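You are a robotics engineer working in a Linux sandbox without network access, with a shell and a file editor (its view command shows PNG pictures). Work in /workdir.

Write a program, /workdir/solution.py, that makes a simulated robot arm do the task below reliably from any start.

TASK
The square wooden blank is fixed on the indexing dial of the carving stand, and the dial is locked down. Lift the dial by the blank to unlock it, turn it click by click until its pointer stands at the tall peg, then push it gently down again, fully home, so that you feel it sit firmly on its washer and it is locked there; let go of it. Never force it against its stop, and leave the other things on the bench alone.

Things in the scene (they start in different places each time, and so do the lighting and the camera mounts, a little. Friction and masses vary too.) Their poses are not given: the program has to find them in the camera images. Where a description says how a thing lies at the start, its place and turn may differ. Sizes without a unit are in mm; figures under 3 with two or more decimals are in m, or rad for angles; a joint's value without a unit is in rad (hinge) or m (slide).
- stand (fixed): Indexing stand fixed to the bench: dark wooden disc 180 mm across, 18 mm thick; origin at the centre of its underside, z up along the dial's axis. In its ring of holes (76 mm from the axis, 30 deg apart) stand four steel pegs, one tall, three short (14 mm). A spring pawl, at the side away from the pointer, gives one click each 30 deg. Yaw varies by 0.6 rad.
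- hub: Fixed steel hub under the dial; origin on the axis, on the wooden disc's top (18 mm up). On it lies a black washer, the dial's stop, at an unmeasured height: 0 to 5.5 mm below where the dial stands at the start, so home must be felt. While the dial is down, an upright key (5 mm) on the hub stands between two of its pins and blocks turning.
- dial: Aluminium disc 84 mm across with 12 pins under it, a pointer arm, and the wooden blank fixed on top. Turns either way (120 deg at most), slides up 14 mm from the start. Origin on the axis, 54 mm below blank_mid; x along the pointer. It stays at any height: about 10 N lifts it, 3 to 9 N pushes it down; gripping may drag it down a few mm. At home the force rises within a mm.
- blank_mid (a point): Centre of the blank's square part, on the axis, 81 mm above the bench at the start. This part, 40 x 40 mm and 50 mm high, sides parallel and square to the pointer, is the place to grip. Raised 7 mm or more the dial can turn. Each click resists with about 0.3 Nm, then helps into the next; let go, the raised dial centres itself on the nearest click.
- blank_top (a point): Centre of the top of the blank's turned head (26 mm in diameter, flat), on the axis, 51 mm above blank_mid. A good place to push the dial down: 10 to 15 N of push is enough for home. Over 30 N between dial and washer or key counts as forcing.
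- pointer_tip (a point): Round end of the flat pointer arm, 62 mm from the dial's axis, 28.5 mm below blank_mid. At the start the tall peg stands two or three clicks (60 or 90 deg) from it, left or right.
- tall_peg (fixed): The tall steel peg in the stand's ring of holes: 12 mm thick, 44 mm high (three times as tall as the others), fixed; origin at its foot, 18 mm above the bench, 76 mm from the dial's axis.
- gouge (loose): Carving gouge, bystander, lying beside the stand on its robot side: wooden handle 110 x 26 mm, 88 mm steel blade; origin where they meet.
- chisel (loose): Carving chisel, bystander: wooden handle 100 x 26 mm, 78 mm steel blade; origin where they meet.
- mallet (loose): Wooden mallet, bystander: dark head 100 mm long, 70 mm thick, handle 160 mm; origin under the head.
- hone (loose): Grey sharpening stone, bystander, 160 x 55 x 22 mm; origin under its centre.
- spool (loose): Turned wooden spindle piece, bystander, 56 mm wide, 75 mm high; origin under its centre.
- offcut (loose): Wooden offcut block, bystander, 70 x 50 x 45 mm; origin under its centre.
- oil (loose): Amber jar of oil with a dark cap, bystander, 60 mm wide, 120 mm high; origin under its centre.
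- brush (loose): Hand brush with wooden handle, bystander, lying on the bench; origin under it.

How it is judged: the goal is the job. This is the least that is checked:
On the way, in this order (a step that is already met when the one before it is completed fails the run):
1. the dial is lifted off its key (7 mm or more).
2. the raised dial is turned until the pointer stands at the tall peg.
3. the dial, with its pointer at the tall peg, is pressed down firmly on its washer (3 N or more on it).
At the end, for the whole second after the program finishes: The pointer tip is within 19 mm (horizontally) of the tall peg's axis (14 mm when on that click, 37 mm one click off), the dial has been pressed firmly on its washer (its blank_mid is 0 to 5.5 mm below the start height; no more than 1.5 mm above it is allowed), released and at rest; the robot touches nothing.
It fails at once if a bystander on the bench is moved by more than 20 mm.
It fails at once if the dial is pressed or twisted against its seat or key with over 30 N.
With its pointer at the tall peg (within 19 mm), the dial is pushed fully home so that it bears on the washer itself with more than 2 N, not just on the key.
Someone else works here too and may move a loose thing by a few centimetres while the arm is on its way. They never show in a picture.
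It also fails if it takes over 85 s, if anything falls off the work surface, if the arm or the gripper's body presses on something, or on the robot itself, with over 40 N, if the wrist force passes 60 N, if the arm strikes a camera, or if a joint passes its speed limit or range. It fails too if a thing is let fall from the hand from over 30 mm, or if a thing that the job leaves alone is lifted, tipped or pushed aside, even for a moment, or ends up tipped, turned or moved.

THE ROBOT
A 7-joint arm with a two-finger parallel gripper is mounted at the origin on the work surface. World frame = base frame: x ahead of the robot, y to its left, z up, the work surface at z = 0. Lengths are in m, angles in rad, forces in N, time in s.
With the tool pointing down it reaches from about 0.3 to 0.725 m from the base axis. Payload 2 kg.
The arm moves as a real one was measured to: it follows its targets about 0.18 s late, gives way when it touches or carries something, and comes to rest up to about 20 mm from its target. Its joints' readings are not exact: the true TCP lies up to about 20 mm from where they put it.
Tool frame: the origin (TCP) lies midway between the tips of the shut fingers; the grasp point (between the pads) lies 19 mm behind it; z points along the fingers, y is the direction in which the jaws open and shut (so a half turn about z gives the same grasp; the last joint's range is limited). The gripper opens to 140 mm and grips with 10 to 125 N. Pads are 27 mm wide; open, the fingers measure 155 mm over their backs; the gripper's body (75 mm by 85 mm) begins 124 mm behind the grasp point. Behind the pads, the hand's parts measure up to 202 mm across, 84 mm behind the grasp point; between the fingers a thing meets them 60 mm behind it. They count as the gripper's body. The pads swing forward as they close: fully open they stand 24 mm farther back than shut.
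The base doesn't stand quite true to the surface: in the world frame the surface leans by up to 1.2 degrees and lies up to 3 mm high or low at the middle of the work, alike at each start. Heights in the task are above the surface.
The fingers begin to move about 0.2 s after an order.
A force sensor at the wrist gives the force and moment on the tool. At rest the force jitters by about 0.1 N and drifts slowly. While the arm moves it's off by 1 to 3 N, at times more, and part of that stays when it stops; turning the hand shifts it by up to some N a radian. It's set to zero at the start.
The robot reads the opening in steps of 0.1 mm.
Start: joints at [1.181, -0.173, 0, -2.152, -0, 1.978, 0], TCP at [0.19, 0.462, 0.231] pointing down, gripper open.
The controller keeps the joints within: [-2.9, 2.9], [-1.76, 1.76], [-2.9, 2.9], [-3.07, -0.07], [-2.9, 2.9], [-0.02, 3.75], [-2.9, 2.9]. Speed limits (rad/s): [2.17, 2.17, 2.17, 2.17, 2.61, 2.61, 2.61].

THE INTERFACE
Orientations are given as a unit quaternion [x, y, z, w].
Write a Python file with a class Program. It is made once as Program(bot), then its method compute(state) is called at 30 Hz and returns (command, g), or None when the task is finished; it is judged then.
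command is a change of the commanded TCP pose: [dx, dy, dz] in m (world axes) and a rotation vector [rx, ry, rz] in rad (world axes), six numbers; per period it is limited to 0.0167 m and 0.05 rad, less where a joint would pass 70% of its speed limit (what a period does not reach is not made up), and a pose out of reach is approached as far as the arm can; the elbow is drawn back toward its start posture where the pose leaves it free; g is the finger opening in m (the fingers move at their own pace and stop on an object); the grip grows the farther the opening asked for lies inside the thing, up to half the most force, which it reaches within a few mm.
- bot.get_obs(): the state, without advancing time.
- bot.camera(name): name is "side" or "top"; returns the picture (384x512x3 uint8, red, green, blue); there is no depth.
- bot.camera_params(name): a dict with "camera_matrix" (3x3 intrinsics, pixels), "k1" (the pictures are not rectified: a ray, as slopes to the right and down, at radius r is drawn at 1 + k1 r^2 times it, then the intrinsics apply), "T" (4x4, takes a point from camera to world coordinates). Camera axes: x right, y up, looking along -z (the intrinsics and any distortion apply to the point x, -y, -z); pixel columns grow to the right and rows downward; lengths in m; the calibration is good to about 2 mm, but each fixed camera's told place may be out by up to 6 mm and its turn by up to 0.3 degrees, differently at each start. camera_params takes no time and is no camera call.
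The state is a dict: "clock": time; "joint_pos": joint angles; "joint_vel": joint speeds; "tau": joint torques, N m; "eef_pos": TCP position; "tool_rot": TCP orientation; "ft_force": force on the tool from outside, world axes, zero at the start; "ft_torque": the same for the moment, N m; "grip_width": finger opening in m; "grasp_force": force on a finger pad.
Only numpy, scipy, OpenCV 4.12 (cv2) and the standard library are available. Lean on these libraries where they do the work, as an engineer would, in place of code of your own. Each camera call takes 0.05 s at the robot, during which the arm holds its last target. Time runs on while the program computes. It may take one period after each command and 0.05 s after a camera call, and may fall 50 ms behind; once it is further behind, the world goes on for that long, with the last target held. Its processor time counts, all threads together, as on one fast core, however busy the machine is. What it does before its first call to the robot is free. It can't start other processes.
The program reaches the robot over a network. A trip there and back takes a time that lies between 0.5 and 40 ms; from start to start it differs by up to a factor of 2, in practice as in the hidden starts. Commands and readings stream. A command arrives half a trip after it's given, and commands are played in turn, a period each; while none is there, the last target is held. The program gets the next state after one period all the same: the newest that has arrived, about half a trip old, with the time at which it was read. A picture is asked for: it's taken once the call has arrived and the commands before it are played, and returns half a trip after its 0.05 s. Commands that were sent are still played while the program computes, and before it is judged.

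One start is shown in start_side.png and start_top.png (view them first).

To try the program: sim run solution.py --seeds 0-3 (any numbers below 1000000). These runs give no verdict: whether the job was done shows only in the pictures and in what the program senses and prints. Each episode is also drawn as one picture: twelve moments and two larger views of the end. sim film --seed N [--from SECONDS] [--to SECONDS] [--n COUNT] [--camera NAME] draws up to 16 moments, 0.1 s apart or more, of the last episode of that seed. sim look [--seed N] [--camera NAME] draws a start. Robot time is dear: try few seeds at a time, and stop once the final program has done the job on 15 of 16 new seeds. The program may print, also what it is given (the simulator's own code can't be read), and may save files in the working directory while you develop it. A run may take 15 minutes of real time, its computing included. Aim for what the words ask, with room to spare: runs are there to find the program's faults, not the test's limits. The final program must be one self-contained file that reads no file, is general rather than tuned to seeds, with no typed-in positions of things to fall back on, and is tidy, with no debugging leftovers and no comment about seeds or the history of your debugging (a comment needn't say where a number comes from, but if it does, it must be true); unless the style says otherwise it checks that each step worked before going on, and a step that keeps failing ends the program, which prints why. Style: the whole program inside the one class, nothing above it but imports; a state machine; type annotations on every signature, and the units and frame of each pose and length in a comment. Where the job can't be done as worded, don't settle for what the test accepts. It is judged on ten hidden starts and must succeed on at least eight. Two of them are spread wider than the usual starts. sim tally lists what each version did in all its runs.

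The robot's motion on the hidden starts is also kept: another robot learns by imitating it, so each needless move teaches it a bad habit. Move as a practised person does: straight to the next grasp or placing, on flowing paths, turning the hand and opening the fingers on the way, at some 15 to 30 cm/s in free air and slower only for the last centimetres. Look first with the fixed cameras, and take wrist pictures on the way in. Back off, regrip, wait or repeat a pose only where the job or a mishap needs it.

View /workdir/start_side.png

View /workdir/start_top.png

```bash
cd /workdir; ls -la; sim --help; sim run --help; sim look --help; nproc; python -V
```

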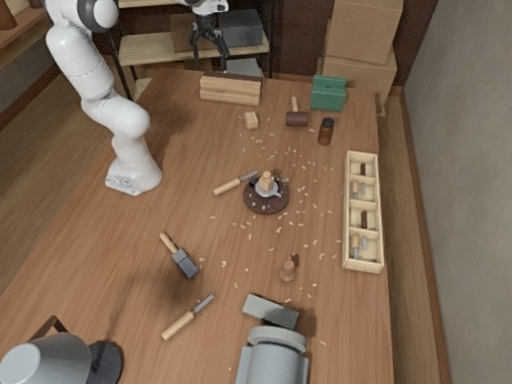

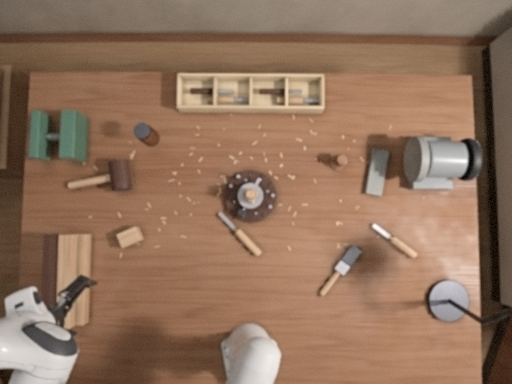

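```text
total 520
drwxr-xr-x  3 agent agent   4096 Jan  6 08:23 .
drwxr-xr-x 23 root  root    4096 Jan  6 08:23 ..
drwxr-xr-x  2 agent agent   4096 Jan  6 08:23 pics
-rw-r--r--  1 agent agent 256028 Jan  1  1970 start_side.png
-rw-r--r--  1 agent agent 259827 Jan  1  1970 start_top.png
usage: sim [-h] {run,look,film,tally} ...

positional arguments:
  {run,look,film,tally}

options:
  -h, --help            show this help message and exit
usage: sim run [-h] [--seeds SEEDS] [--film] program

positional arguments:
  program

options:
  -h, --help     show this help message and exit
  --seeds SEEDS
  --film
usage: sim look [-h] [--seed SEED] [--camera CAMERA]

options:
  -h, --help       show this help message and exit
  --seed SEED
  --camera CAMERA
4
Python 3.13.15
```

```bash
cd /workdir; mkdir -p data; cat > grab.py <<'E'
import numpy as np, pickle, time, os
class Program:
    def __init__(s, bot):
        s.bot=bot
    def compute(s, st):
        d={'st':st}
        for c in ('top','side'):
            d[c]=s.bot.camera(c); d[c+'_p']=s.bot.camera_params(c)
        d['top2']=s.bot.camera('top'); d['side2']=s.bot.camera('side')
        n=len(os.listdir('data'))
        pickle.dump(d,open(f'data/{time.time():.3f}.pkl','wb'))
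        print(st, d['top_p'], d['side_p'])
        return None
E
time sim run grab.py --seeds 0-1; ls data pics; sim film --help
```

```text
seed 0: ran (1.64 s)
  peaks (forces smoothed over 0.04 s; joint_speed as a share of its limit): {'wrist_N': 0.03, 'joint_speed': 0.0}
  printed:
    {'clock': 0.0, 'joint_pos': array([ 1.18099785e+00, -1.68532669e-01,  3.98471368e-06, -2.15118715e+00,
           -2.58903547e-07,  1.97851254e+00,  4.01608044e-06]), 'joint_vel': array([-0.00350406, -0.00130314, -0.00276947,  0.00047977,  0.00156107,
            0.00546949,  0.00076459]), 'tau': array([  0.13451557, -26.1612055 ,  -0.0379576 ,  24.23018027,
             0.66086122,   2.63172567,  -0.02858752]), 'eef_pos': array([0.18991866, 0.46229717, 0.22901476]), 'tool_rot': array([ 0.83066121,  0.55677434, -0.00172002,  0.00115345]), 'ft_force': array([0., 0., 0.]), 'ft_torque': array([-0.00139303, -0.00090106, -0.00209534]), 'grasp_force': 0.0, 'grip_width': 0.139932} {'camera_matrix': array([[384.83730049,   0.        , 258.5688256 ],
           [  0.        , 384.83730049, 193.775313  ],
           [  0.        ,   0.        ,   1.        ]]), 'k1': -0.03829703466294239, 'T': array([[-0.00736379,  0.99563823, -0.09300694,  0.38510367],
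           [-0.99992545, -0.00642559,  0.01038287, -0.01421224],
           [ 0.00973996,  0.09307646,  0.99561132,  1.32609866],
           [ 0.        ,  0.        ,  0.        ,  1.        ]])} {'camera_matrix': array([[321.33582426,   0.        , 260.2873482 ],
           [  0.        , 321.33582426, 186.94476806],
           [  0.        ,   0.        ,   1.        ]]), 'k1': -0.026473376419336458, 'T': array([[ 0.98721527, -0.12796312,  0.09503395,  0.60757395],
           [ 0.15924574,  0.76623184, -0.62251872, -0.73192139],
           [ 0.00684139,  0.62969374,  0.77681335,  0.98325006],
           [ 0.        ,  0.        ,  0.        ,  1.        ]])}
seed 1: ran (1.59 s)
  peaks (forces smoothed over 0.04 s; joint_speed as a share of its limit): {'wrist_N': 0.03, 'joint_speed': 0.0}
  printed:
    {'clock': 0.0, 'joint_pos': array([ 1.18100039e+00, -1.68530339e-01,  4.38366464e-07, -2.15118968e+00,
            4.59444017e-07,  1.97851927e+00, -1.01021404e-06]), 'joint_vel': array([-2.99412307e-03, -8.07097496e-06,  3.88369571e-03,  3.49655593e-03,
            1.99881080e-03,  2.82250531e-03,  1.76365404e-03]), 'tau': array([  0.13521336, -26.15601335,  -0.03546154,  24.23636094,
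             0.66548632,   2.63371982,  -0.02866881]), 'eef_pos': array([0.18991925, 0.46229804, 0.22901298]), 'tool_rot': array([ 0.83066016,  0.55677592, -0.0017196 ,  0.0011524 ]), 'ft_force': array([0., 0., 0.]), 'ft_torque': array([ 0.0020677 , -0.00473081,  0.00139966]), 'grasp_force': 0.0, 'grip_width': 0.139932} {'camera_matrix': array([[384.83730049,   0.        , 258.5688256 ],
           [  0.        , 384.83730049, 193.775313  ],
           [  0.        ,   0.        ,   1.        ]]), 'k1': -0.03829703466294239, 'T': array([[-0.02010775,  0.99459711, -0.10184429,  0.36753857],
           [-0.99978593, -0.01950611,  0.00690004, -0.00347202],
           [ 0.00487618,  0.10196123,  0.99477642,  1.3470236 ],
           [ 0.        ,  0.        ,  0.        ,  1.        ]])} {'camera_matrix': array([[321.33582426,   0.        , 260.2873482 ],
           [  0.        , 321.33582426, 186.94476806],
           [  0.        ,   0.        ,   1.        ]]), 'k1': -0.026473376419336458, 'T': array([[ 0.99112238, -0.09311524,  0.09489986,  0.60710023],
           [ 0.13190562,  0.77808691, -0.61415118, -0.71747779],
           [-0.0166535 ,  0.62121681,  0.78346177,  0.99755223],
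           [ 0.        ,  0.        ,  0.        ,  1.        ]])}
2 run
data:
1799223874.396.pkl
1799223874.767.pkl

pics:
usage: sim film [-h] [--seed SEED] [--from START] [--to STOP] [--n N]
                [--camera CAMERA]

options:
  -h, --help       show this help message and exit
  --seed SEED
  --from START
  --to STOP
  --n N
  --camera CAMERA

real	0m3.948s
user	0m0.018s
sys	0m0.011s
```

```bash
cd /workdir; sed -i '/print(st/d' grab.py; sim run grab.py --seeds 2-15 >/dev/null; i=0; for f in $(ls data/1*.pkl|sort); do mv $f data/s$i.pkl; i=$((i+1)); done; ls data pics
cat > crop.py <<'E'
import pickle,cv2,numpy as np,sys
def proj(p,P):
    T=P['T'];q=(np.atleast_2d(p)-T[:3,3])@T[:3,:3]
    s=np.c_[q[:,0],-q[:,1]]/-q[:,2:3]
    s=s*(1+P['k1']*(s**2).sum(1,keepdims=True));K=P['camera_matrix']
    return s*[K[0,0],K[1,1]]+K[:2,2]
for c in ('top','side'):
    t=[]
    for i in range(16):
        d=pickle.load(open(f'data/s{i}.pkl','rb'))
        u,v=proj([.52,0,.03],d[c+'_p'])[0].astype(int)
        t.append(cv2.resize(d[c][v-60:v+60,u-60:u+60],None,fx=3,fy=3,interpolation=cv2.INTER_CUBIC))
    cv2.imwrite(f'm_{c}.png',np.vstack([np.hstack(t[k*4:k*4+4]) for k in range(4)])[...,::-1])
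E
python crop.py
```

View /workdir/m_top.png

View /workdir/m_side.png

```text
data:
s0.pkl
s1.pkl
s10.pkl
s11.pkl
s12.pkl
s13.pkl
s14.pkl
s15.pkl
s2.pkl
s3.pkl
s4.pkl
s5.pkl
s6.pkl
s7.pkl
s8.pkl
s9.pkl

pics:
```

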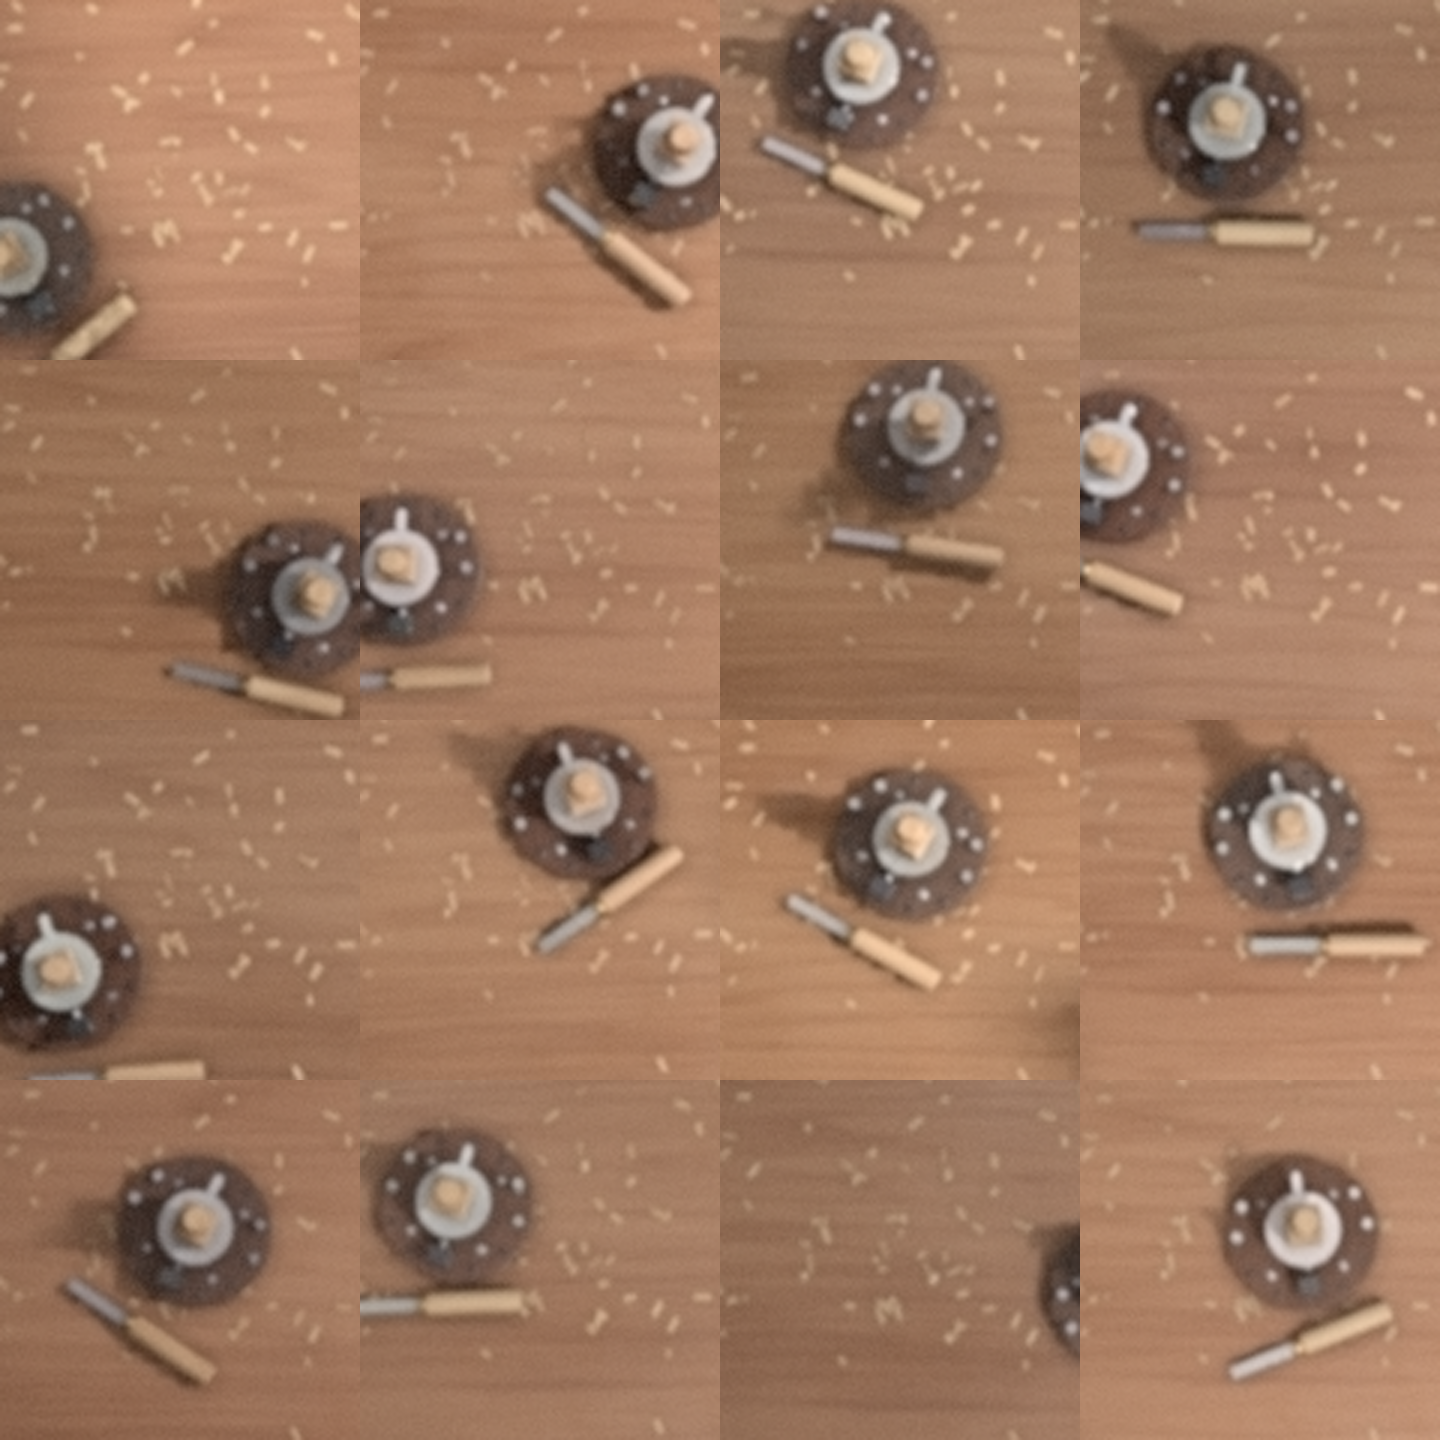

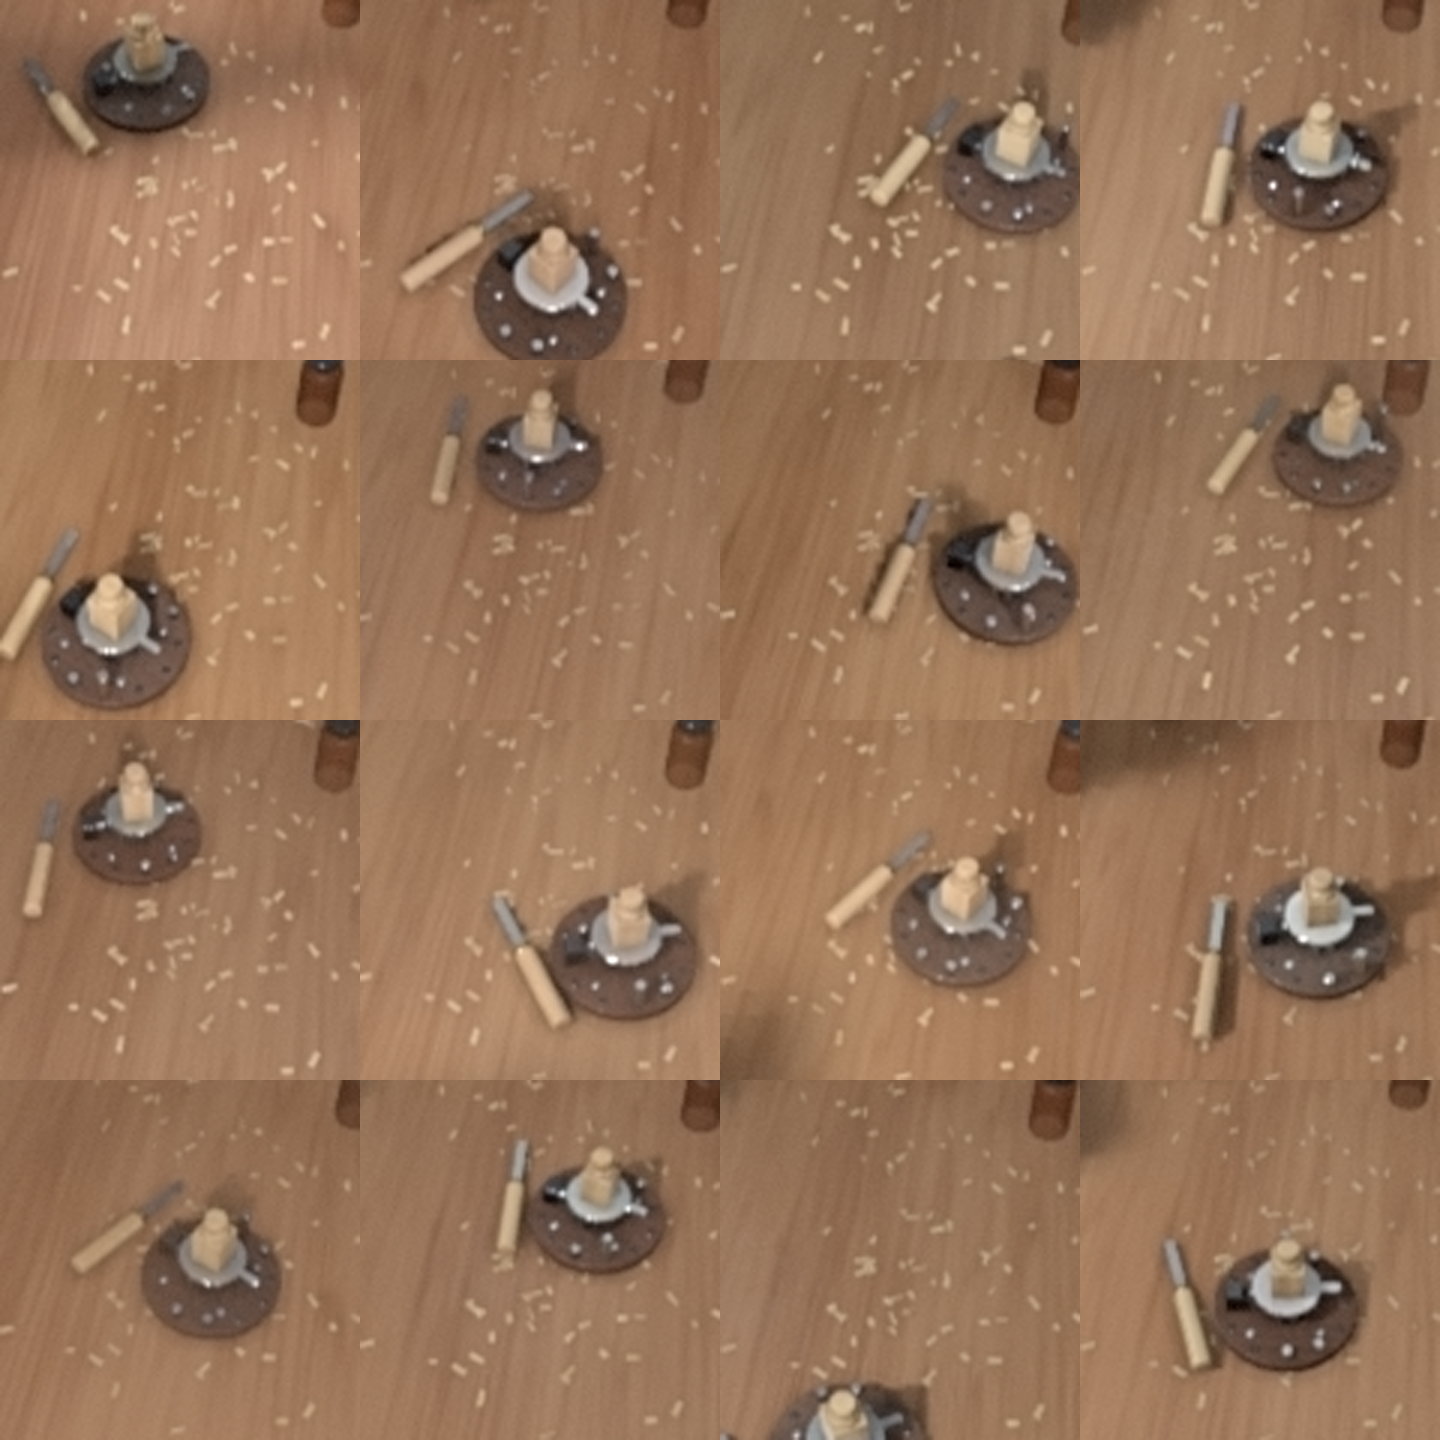

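```bash
cd /workdir; cat > common.py <<'E'
import pickle,cv2,numpy as np,sys
from scipy import ndimage as ni
def proj(p,P):
    p=np.asarray(p,float)
    T=P['T'];q=(p-T[:3,3])@T[:3,:3]
    s=np.stack([q[...,0],-q[...,1]],-1)/-q[...,2:3]
    s=s*(1+P['k1']*(s**2).sum(-1,keepdims=True));K=P['camera_matrix']
    return s*[K[0,0],K[1,1]]+K[:2,2]
def samp(img,P,pts,interp=cv2.INTER_CUBIC):
    uv=proj(pts,P).astype(np.float32)
    return cv2.remap(img.astype(np.float32),uv[...,0],uv[...,1],interp,borderMode=cv2.BORDER_REPLICATE)
def load(i): return pickle.load(open(f'data/s{i}.pkl','rb'))
def coarse(d):
    xs=np.arange(.2,.85,.003);ys=np.arange(-.5,.5,.003)
    X,Y=np.meshgrid(xs,ys,indexing='ij')
    im=samp(d['top'],d['top_p'],np.stack([X,Y,X*0+.03],-1))
    g=np.log(im[...,0]+5)
    a=np.arange(-38,39)*.003;r=np.hypot(*np.meshgrid(a,a))
    t=np.where(r<.042,1,np.where(r<.09,0,1)).astype(np.float32)
    m=cv2.matchTemplate(g,t,cv2.TM_CCOEFF_NORMED)
    _,v,_,l=cv2.minMaxLoc(m)
    return xs[l[1]+38],ys[l[0]+38],v
E
cat > crop.py <<'E'
from common import *
for part in (0,1):
  t=[]
  for i in range(part*8,part*8+8):
    d=load(i);x,y,v=coarse(d);print(i,x,y,v)
    for c in ('top','side'):
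        u,v=proj([x,y,.035],d[c+'_p']).round().astype(int)
        im=(d[c].astype(float)+d[c+'2'])/2
        im=(255*np.clip(im/230,0,1)**.8).astype(np.uint8)
        t.append(cv2.resize(im[v-32:v+32,u-32:u+32],None,fx=6,fy=6,interpolation=cv2.INTER_CUBIC))
  cv2.imwrite(f'm_{part}.png',np.vstack([np.hstack(t[k*4:k*4+4]) for k in range(4)])[...,::-1])
d=load(0);print((d['top'].astype(float)-d['top2']).std())
E
python crop.py
```

View /workdir/m_0.png

View /workdir/m_1.png

```text
0 0.4370000000000002 0.19600000000000062 0.7890917658805847
1 0.5570000000000004 -0.14599999999999969 0.6588557958602905
2 0.6500000000000004 0.05200000000000049 0.6586365699768066
3 0.5900000000000003 0.04000000000000048 0.7468393445014954
4 0.45800000000000024 -0.13999999999999968 0.6582841277122498
5 0.48800000000000027 0.1660000000000006 0.7475691437721252
6 0.6470000000000005 -0.019999999999999574 0.594663143157959
7 0.6050000000000004 0.1780000000000006 0.6582877039909363
8 0.4340000000000002 0.13600000000000056 0.7125568389892578
9 0.6410000000000005 -0.0469999999999996 0.7088114023208618
10 0.5930000000000004 -0.00499999999999956 0.7086192965507507
11 0.6020000000000003 -0.02599999999999958 0.6768827438354492
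12 0.5600000000000003 -0.007999999999999563 0.7702792882919312
13 0.5900000000000003 0.10300000000000054 0.7184966206550598
14 0.49400000000000027 -0.2569999999999998 0.5941954851150513
15 0.5570000000000004 -0.043999999999999595 0.7278643846511841
2.6934074954773957
```

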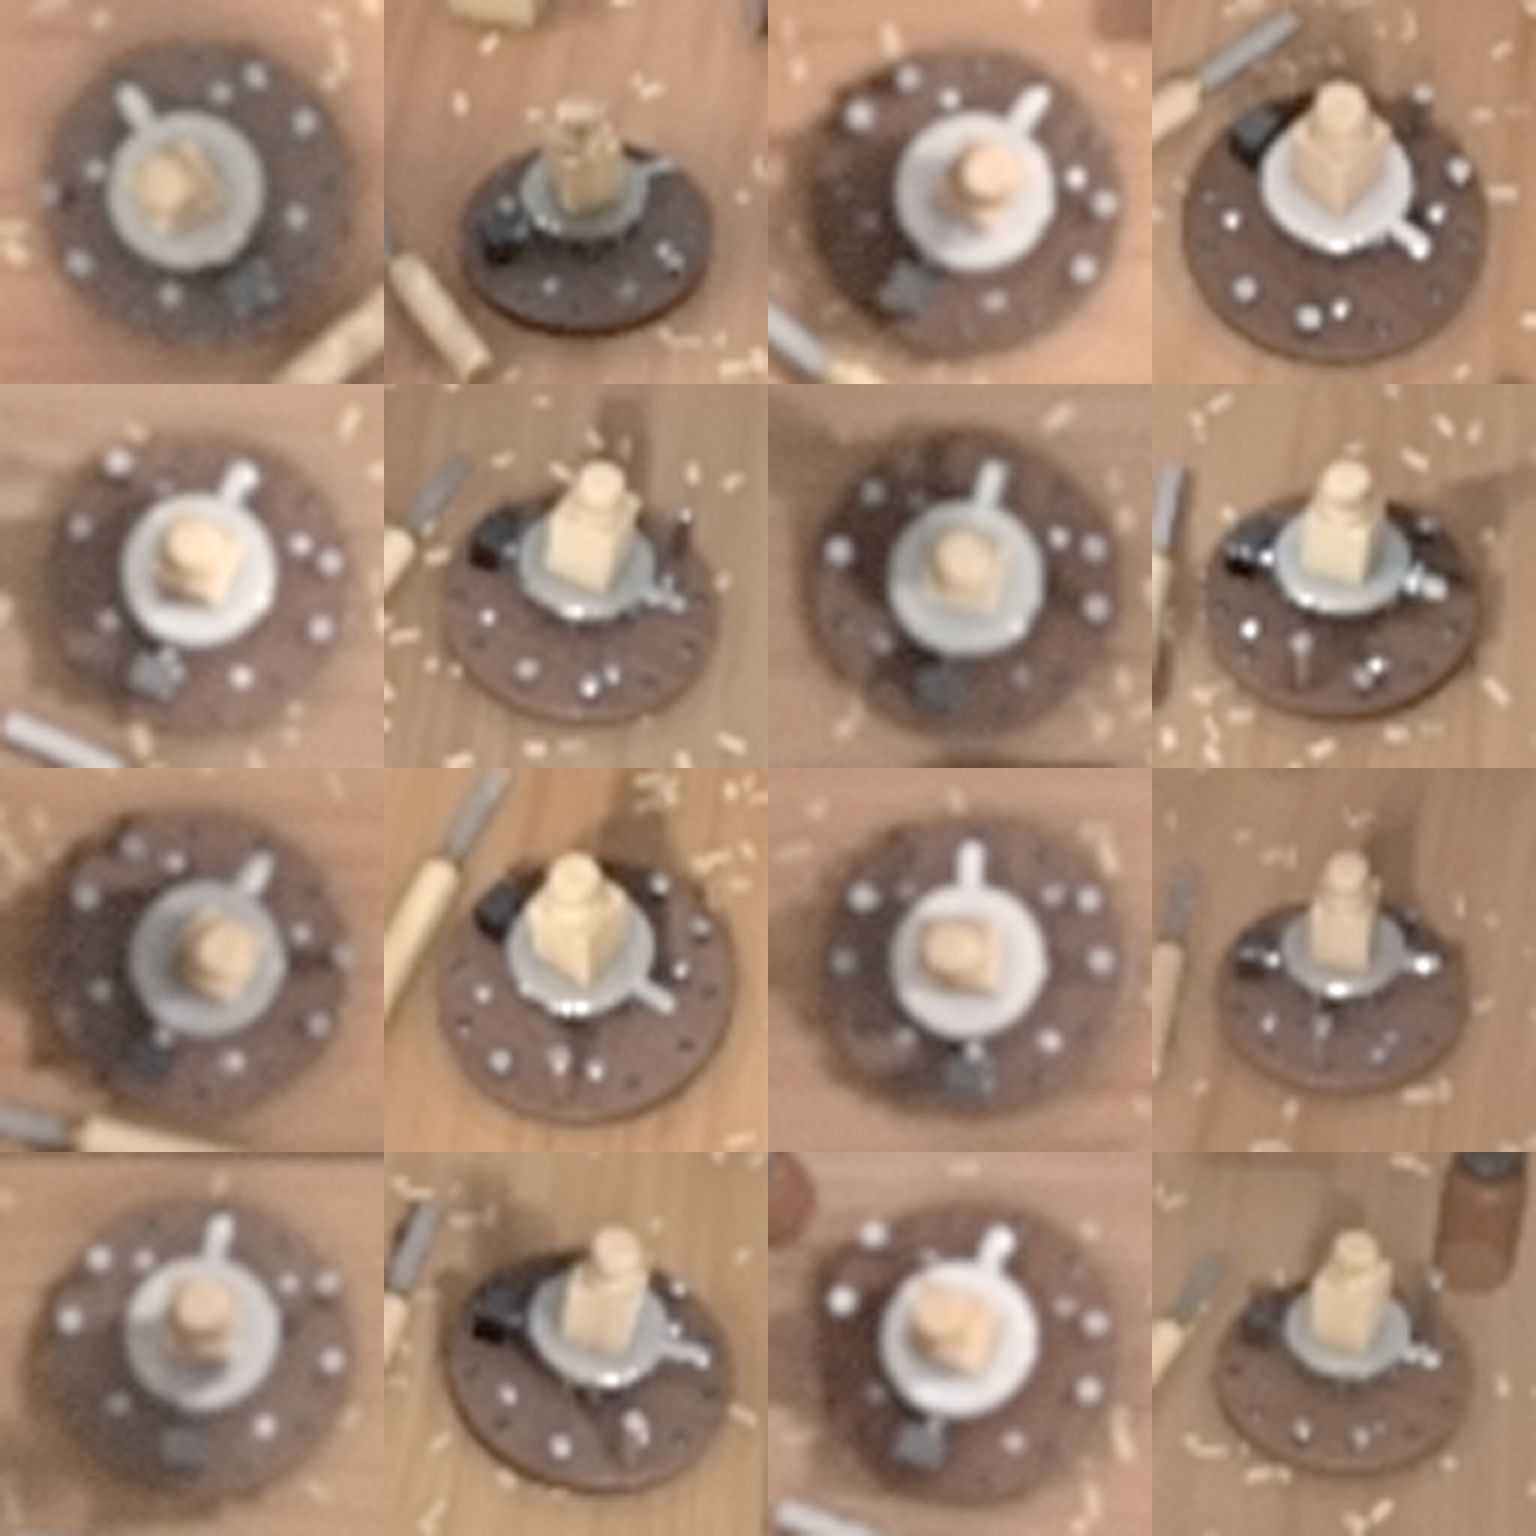

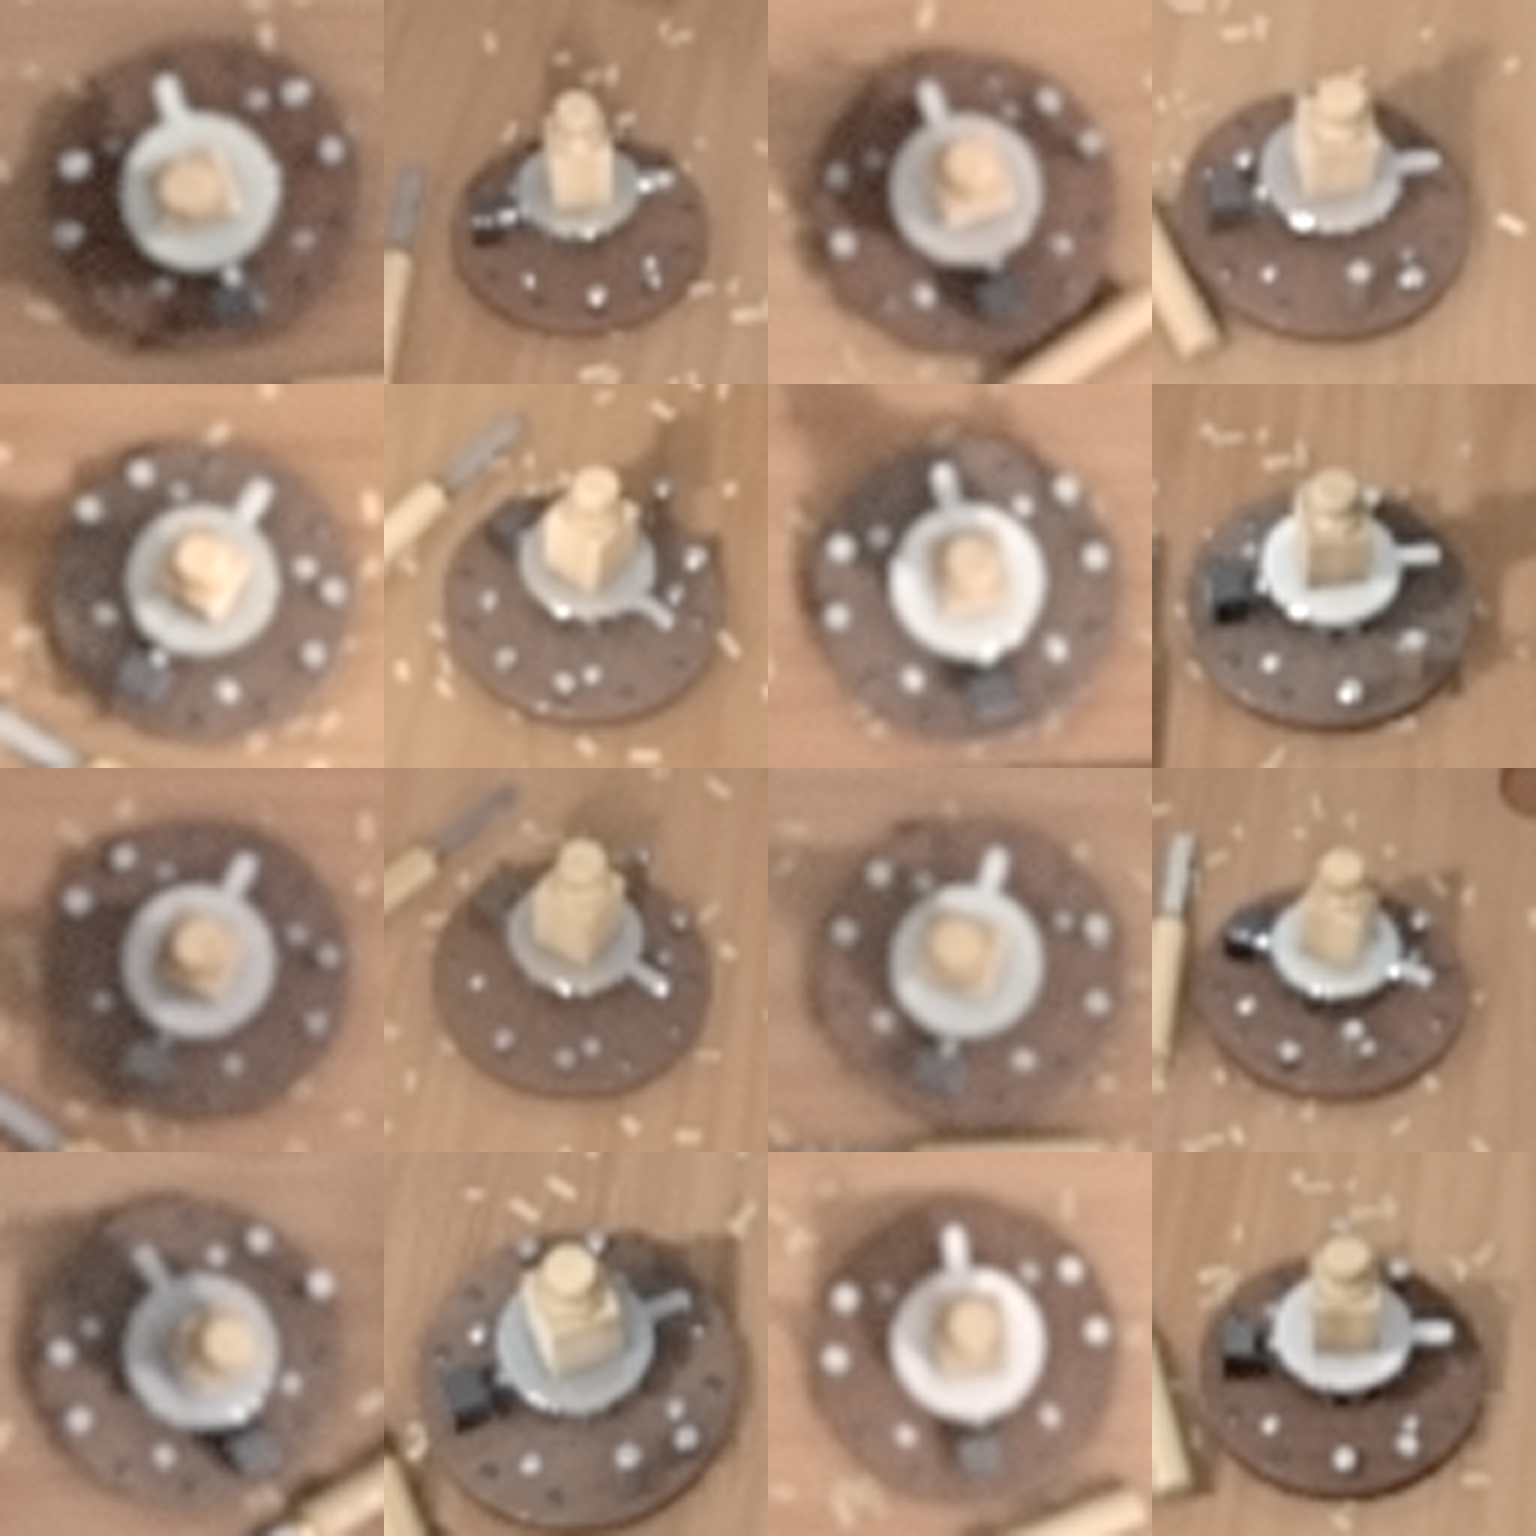

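```bash
cd /workdir; cat > fit.py <<'E'
from common import *
from scipy.optimize import least_squares
import time
def rays(P,uv):
    K=P['camera_matrix'];s=cv2.undistortPoints(uv.reshape(-1,1,2).astype(np.float64),K,np.array([P['k1'],0,0,0])).reshape(-1,2)
    d=np.c_[s[:,0],-s[:,1],-np.ones(len(s))]@P['T'][:3,:3].T
    return P['T'][:3,3],d[:,:2]/d[:,2:]
def layers(o,sl,x,y,yaw,px,g):
    c,s=np.cos(yaw),np.sin(yaw);R=np.array([[c,-s],[s,c]])
    p0=(o[:2]-sl*o[2]-[x,y])@R; v=sl@R   # xy at z=0, slope
    vv=(v*v).sum(1)+1e-9
    def at(z): return p0+v*z
    def cyl(cx,cy,r,z0,z1):
        q=p0-[cx,cy]; z=np.clip(-(q*v).sum(1)/vv,z0,z1); return np.hypot(*(q+v*z[:,None]).T)-r
    def box(cx,hx,hy,z0,z1,n):
        return np.min([np.max(np.abs(at(z)-[cx,0])-[hx,hy],1) for z in np.linspace(z0,z1,n)],0)
    q=at(g['zp']);ptr=np.hypot(q[:,0]-np.clip(q[:,0],0,g['lp']),q[:,1])-g['wp']
    L=[cyl(0,0,.09,0,.018),cyl(0,0,.09,.018,.018),box(-g['pw'],.011,.011,.018,g['ph'],4),cyl(0,0,.042,g['zd0'],g['zd1']),ptr,box(0,.02,.02,.056,.106,9),cyl(0,0,.013,.106,.132)]
    M=np.ones((len(sl),1))
    for d in L:
        a=1/(1+np.exp(np.clip(d/px,-30,30)))[:,None]
        M=np.hstack([M*(1-a),a])
    return M
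G=dict(zp=.0545,lp=.061,wp=.005,pw=.062,ph=.05,zd0=.05,zd1=.056)
def patch(img,P,x,y):
    u,v=proj([x,y,.04],P).round().astype(int)
    U,V=np.meshgrid(np.arange(u-34,u+35),np.arange(v-34,v+35))
    o,sl=rays(P,np.stack([U,V],-1))
    return o,sl,img[V,U].reshape(-1,3).astype(float)
def fit(img,P,x,y,yaw,g=G,free=()):
    o,sl,I=patch(img,P,x,y);I=np.sqrt(I)
    def res(t):
        gg=dict(g);gg.update(zip(free,t[3:]))
        M=layers(o,sl,*t[:3],.0016,gg)
        return (M@np.linalg.lstsq(M,I,rcond=None)[0]-I).ravel()
    if yaw is None:
        ys=np.arange(-np.pi,np.pi,.12);yaw=ys[np.argmin([(res([x,y,a])**2).sum() for a in ys])]
    r=least_squares(res,[x,y,yaw]+[g[k] for k in free],x_scale=[.003,.003,.05]+[.003]*len(free),loss='soft_l1',f_scale=.7,ftol=1e-5)
    return r.x,(r.fun.reshape(-1,3)+I).reshape(69,69,3)**2,I.reshape(69,69,3)**2
if __name__=='__main__':
    out={};t=[]
    for i in range(16):
        d=load(i);x,y,_=coarse(d)
        a,m1,i1=fit(d['top'],d['top_p'],x,y,None)
        b,m2,i2=fit(d['side'],d['side_p'],*a)
        print(i,a.round(4),(b-a).round(4));out[i]=(a,b)
        if i<6:t.append(np.hstack([i1,m1,i2,m2]))
    pickle.dump(out,open('poses.pkl','wb'))
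    cv2.imwrite('m.png',cv2.resize(np.vstack(t),None,fx=3.5,fy=3.5,interpolation=cv2.INTER_CUBIC)[...,::-1])
E
time python fit.py
```

View /workdir/m.png

```text
0 [0.4381 0.197  0.5424] [ 0.0052 -0.0164  0.0448]
1 [ 0.5571 -0.1449  2.4684] [-0.0055 -0.0043 -0.1597]
2 [ 0.6496  0.0501 -0.3833] [ 0.0011 -0.0005  0.0207]
3 [ 0.5878  0.0389 -0.2793] [-0.0012  0.0012  0.0272]
4 [ 0.4583 -0.1386 -0.6109] [ 0.0007 -0.0019  0.1281]
5 [ 0.4868  0.1614 -0.0251] [-0.0004 -0.0035  0.0383]
6 [ 0.6498 -0.0206  2.8925] [ 0.0062  0.0042 -0.0174]
7 [ 0.6055  0.1763 -0.3371] [-0.0009  0.0029 -0.0225]
8 [0.4355 0.1342 0.309 ] [-0.0015 -0.0083 -0.018 ]
9 [ 0.6393 -0.0475  0.3159] [-0.0115  0.0006  0.0265]
10 [ 0.5908 -0.0068 -0.6258] [0.007  0.0011 0.071 ]
11 [ 0.5995 -0.0271 -2.4128] [-0.0082  0.0005  0.0727]
12 [ 0.5595 -0.01   -0.4493] [-0.0019  0.0078  0.0185]
13 [ 0.589   0.1005 -0.2901] [-0.01   -0.0009 -0.0047]
14 [ 0.4922 -0.257  -1.9571] [-1.00e-04 -7.00e-03 -1.17e-01]
15 [ 0.5563 -0.045   0.136 ] [-0.0015 -0.0015  0.0277]
[ WARN:0@9.474] global loadsave.cpp:1063 imwrite_ Unsupported depth image for selected encoder is fallbacked to CV_8U.

real	0m9.699s
user	0m31.240s
sys	0m0.188s
```

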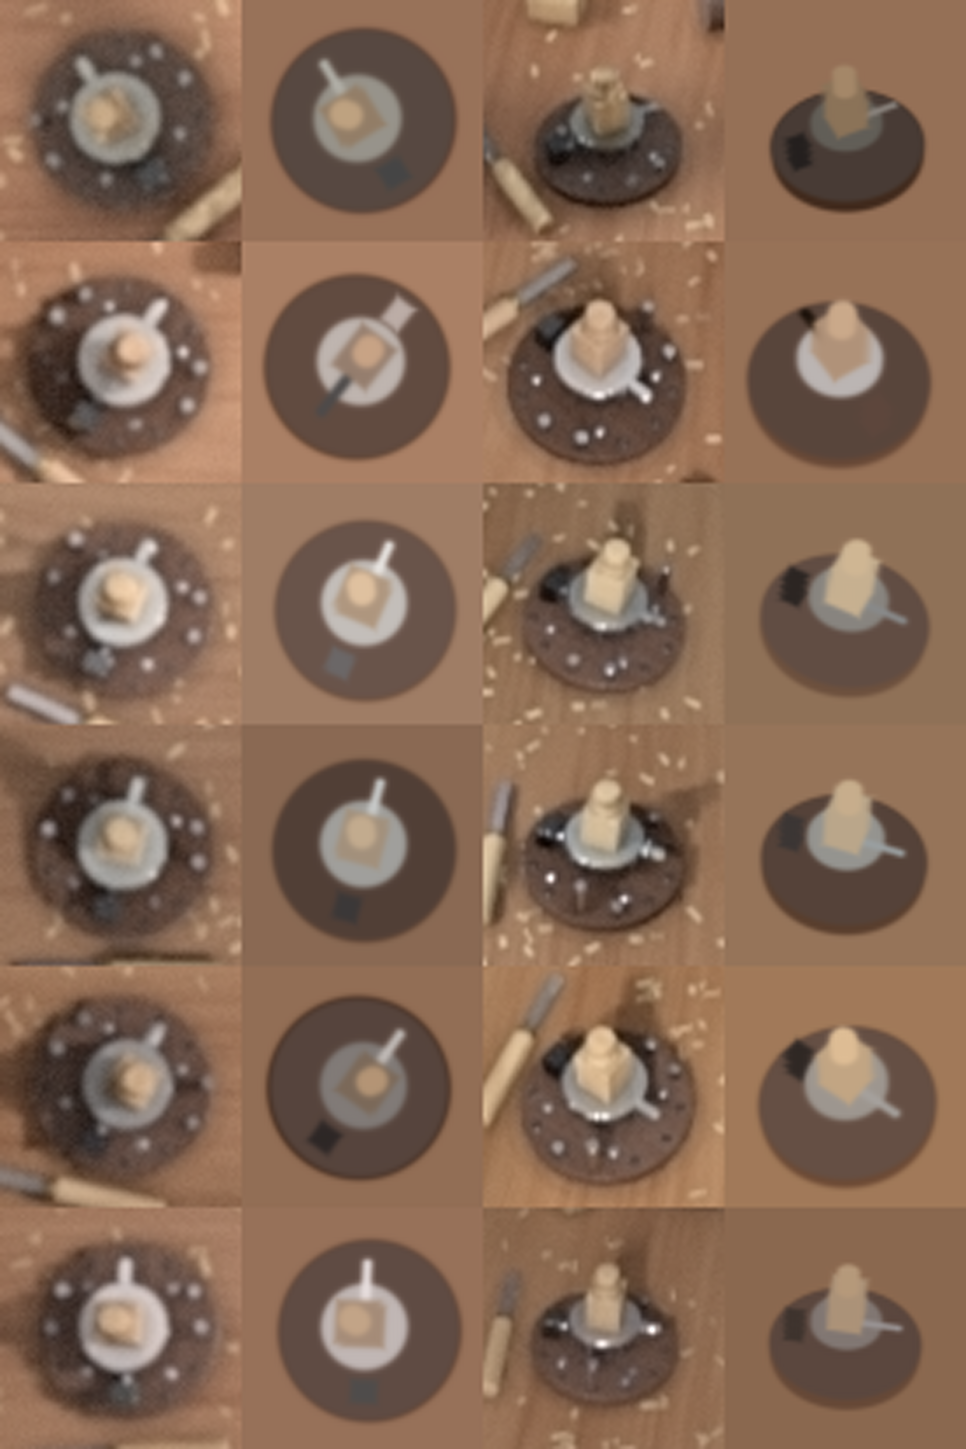

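```bash
cd /workdir; export OMP_NUM_THREADS=1 OPENBLAS_NUM_THREADS=1; cat > fit.py <<'E'
from common import *
from scipy.optimize import least_squares
import time
def rays(P,uv):
    K=P['camera_matrix'];s=cv2.undistortPoints(uv.reshape(-1,1,2).astype(np.float64),K,np.array([P['k1'],0,0,0])).reshape(-1,2)
    d=np.c_[s[:,0],-s[:,1],-np.ones(len(s))]@P['T'][:3,:3].T
    return P['T'][:3,3],d[:,:2]/d[:,2:]
PEG=np.radians([-90,-60,60,90])
def layers(o,sl,x,y,yaw,px,g,tall):
    c,s=np.cos(yaw),np.sin(yaw);R=np.array([[c,-s],[s,c]])
    p0=(o[:2]-sl*o[2]-[x,y])@R; v=sl@R   # xy at z=0, slope
    vv=(v*v).sum(1)+1e-9
    def at(z): return p0+v*z
    def cyl(cx,cy,r,z0,z1):
        q=p0-[cx,cy]; z=np.clip(-(q*v).sum(1)/vv,z0,z1); return np.hypot(*(q+v*z[:,None]).T)-r
    def box(cx,hx,hy,z0,z1,n):
        return np.min([np.max(np.abs(at(z)-[cx,0])-[hx,hy],1) for z in np.linspace(z0,z1,n)],0)
    q=at(g['zp']);ptr=np.hypot(q[:,0]-np.clip(q[:,0],0,g['lp']),q[:,1])-g['wp']
    scr=np.hypot(*(np.abs(at(g['zs']))-[g['sx'],g['sy']]).T)-.004
    pegs=np.min([np.hypot(*(at(.062 if k==tall else .032)-.076*np.array([np.cos(a),np.sin(a)])).T)-.0055 for k,a in enumerate(PEG)],0)
    L=[cyl(0,0,.09,0,.018),cyl(0,0,.09,.018,.018),scr,pegs,box(-g['pw'],g['pa'],g['pb'],.018,g['ph'],4),np.minimum(cyl(0,0,.042,g['zd0'],g['zd1']),ptr),box(0,.02,.02,.056,.106,9),cyl(0,0,.013,.106,.132)]
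    M=np.ones((len(sl),1))
    for d in L:
        a=1/(1+np.exp(np.clip(d/px,-30,30)))[:,None]
        M=np.hstack([M*(1-a),a])
    return M
G=dict(zp=.0545,lp=.061,wp=.006,pw=.062,ph=.05,pa=.011,pb=.011,zd0=.05,zd1=.056,zs=.02,sx=.041,sy=.041,px=.0016)
N=69
def patch(img,P,x,y):
    u,v=proj([x,y,.04],P).round().astype(int)
    U,V=np.meshgrid(np.arange(u-34,u+35),np.arange(v-34,v+35))
    o,sl=rays(P,np.stack([U,V],-1))
    return o,sl,img[V,U].reshape(-1,3).astype(float)
def hp(A):
    A=A.reshape(N,N,-1);return (A-cv2.GaussianBlur(A,(0,0),3)).reshape(N*N,-1)
def fit(img,P,x,y,yaw,tall,g=G,free=()):
    o,sl,I=patch(img,P,x,y);I=hp(np.sqrt(I))
    def res(t):
        gg=dict(g);gg.update(zip(free,t[3:]))
        M=hp(layers(o,sl,*t[:3],gg['px'],gg,tall))[:,1:]
        return (M@np.linalg.solve(M.T@M+1e-6*np.eye(M.shape[1]),M.T@I)-I).ravel()
    r=least_squares(res,[x,y,yaw]+[g[k] for k in free],x_scale=[.003,.003,.05]+[.003]*len(free),loss='soft_l1',f_scale=.7,ftol=1e-5)
    return r.x,r.cost,(r.fun.reshape(-1,3)+I).reshape(69,69,3),I.reshape(69,69,3)
def yaw0(d,x,y):
    a=np.arange(-np.pi,np.pi,.03)[:,None];r=np.linspace(.048,.062,6)[None]
    v=samp(d['top'][...,2],d['top_p'],np.stack([x+r*np.cos(a),y+r*np.sin(a),a*r*0+.054],-1)).mean(1)
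    return a[v.argmax(),0]
if __name__=='__main__':
    out={};t=[]
    for i in range(16):
        d=load(i);x,y,_=coarse(d)
        top=(d['top']/2+d['top2']/2);side=d['side']/2+d['side2']/2
        a,*_=fit(top,d['top_p'],x,y,yaw0(d,x,y),None)
        b,*_=fit(side,d['side_p'],*a,None)
        A=[fit(top,d['top_p'],*a,k) for k in range(4)];B=[fit(side,d['side_p'],*b,k) for k in range(4)]
        ca=np.array([r[1] for r in A]);cb=np.array([r[1] for r in B]);k=np.argmin(ca+cb)
        a=A[k][0];b=B[k][0]
        print(i,k,a.round(4),(b-a).round(4),(ca-ca.min()).round(),(cb-cb.min()).round());out[i]=(a,b,k)
        if i<6:t.append(np.hstack([A[k][3],A[k][2],B[k][3],B[k][2]]))
    pickle.dump(out,open('poses.pkl','wb'))
    cv2.imwrite('m.png',np.clip(128+35*cv2.resize(np.vstack(t),None,fx=3.5,fy=3.5,interpolation=cv2.INTER_CUBIC)[...,::-1],0,255).astype(np.uint8))
    for c,j,free in (('top',0,('lp','wp','pw','pa','pb','sx','sy','px')),('side',1,('zp','lp','wp','pw','ph','zd0','zd1','zs','px'))):
        R=[]
        for i in range(16):
            d=load(i);R.append(fit(d[c]/2+d[c+'2']/2,d[c+'_p'],*out[i][j],out[i][2],free=free)[0][3:])
        print(c,dict(zip(free,np.median(R,0).round(4).tolist())),np.std(R,0).round(4))
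E
time python fit.py
```

View /workdir/m.png

```text
0 2 [0.4382 0.1973 0.5388] [ 0.0005  0.0047 -0.1097] [48. 61.  0. 76.] [13.  0. 14. 15.]
1 3 [ 0.5579 -0.1491 -0.5876] [-0.0065 -0.0007  0.0047] [48. 58. 84.  0.] [165. 174. 146.   0.]
2 2 [ 0.6501  0.0497 -0.3826] [ 0.0011 -0.0002 -0.0007] [74. 88.  0. 97.] [54. 53.  0. 37.]
3 0 [ 0.5873  0.0385 -0.2612] [-0.0007  0.0013 -0.0032] [ 0. 92. 93. 79.] [ 0. 97. 87. 65.]
4 1 [ 0.4594 -0.1442 -0.5011] [-0.0003  0.0035  0.0146] [44.  0. 44. 39.] [108.   0. 101. 102.]
5 0 [ 0.4869  0.1604 -0.0021] [-0.0001 -0.0021 -0.0066] [ 0. 58. 84. 76.] [ 0. 31. 30. 23.]
6 1 [ 0.6517 -0.0239 -0.1476] [ 0.0051  0.0061 -0.0094] [81.  0. 93. 76.] [92.  0. 84. 64.]
7 2 [ 0.6062  0.1758 -0.325 ] [-0.0017  0.0032 -0.0194] [106. 115.   0. 150.] [23. 24.  0. 15.]
8 3 [0.436  0.1328 0.3439] [-0.0017 -0.0072 -0.0031] [21. 43. 81.  0.] [37. 29. 13.  0.]
9 0 [ 0.6391 -0.0479  0.3284] [-0.0117  0.0008  0.0118] [  0. 117.  91.  81.] [  0. 102.  78.  87.]
10 3 [ 0.5899 -0.0086 -0.5633] [ 0.0081  0.0025 -0.0041] [ 57.  81. 111.   0.] [84. 85. 78.  0.]
11 1 [ 0.5982 -0.0277  0.232 ] [-0.0066  0.0002  0.0028] [106.   0.  92.  85.] [113.   0.  95.  82.]
12 3 [ 0.5597 -0.0114 -0.4267] [-0.002   0.0089 -0.0035] [29. 34. 58.  0.] [40. 39. 28.  0.]
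13 1 [ 0.5892  0.1002 -0.2859] [-0.0098 -0.0011 -0.0066] [39.  0. 69. 63.] [109.   0. 110.  80.]
14 0 [ 0.4906 -0.2579  0.5405] [ 0.0012 -0.0063  0.0009] [  0. 154. 120. 121.] [  0. 137. 125. 113.]
15 3 [ 0.5561 -0.0453  0.1464] [-0.0013 -0.0015 -0.0058] [66. 89. 72.  0.] [111.  76.  79.   0.]
top {'lp': 0.0603, 'wp': 0.0068, 'pw': 0.062, 'pa': 0.0083, 'pb': 0.0108, 'sx': 0.0427, 'sy': 0.0425, 'px': 0.0022} [0.001  0.0006 0.0053 0.0027 0.0042 0.0003 0.0003 0.0001]
side {'zp': 0.0542, 'lp': 0.0603, 'wp': 0.0074, 'pw': 0.0625, 'ph': 0.0456, 'zd0': 0.0523, 'zd1': 0.0562, 'zs': 0.0172, 'px': 0.0016} [0.0033 0.0058 0.0011 0.0045 0.0153 0.0065 0.007  0.0017 0.0002]

real	0m44.314s
user	0m44.099s
sys	0m0.152s
```

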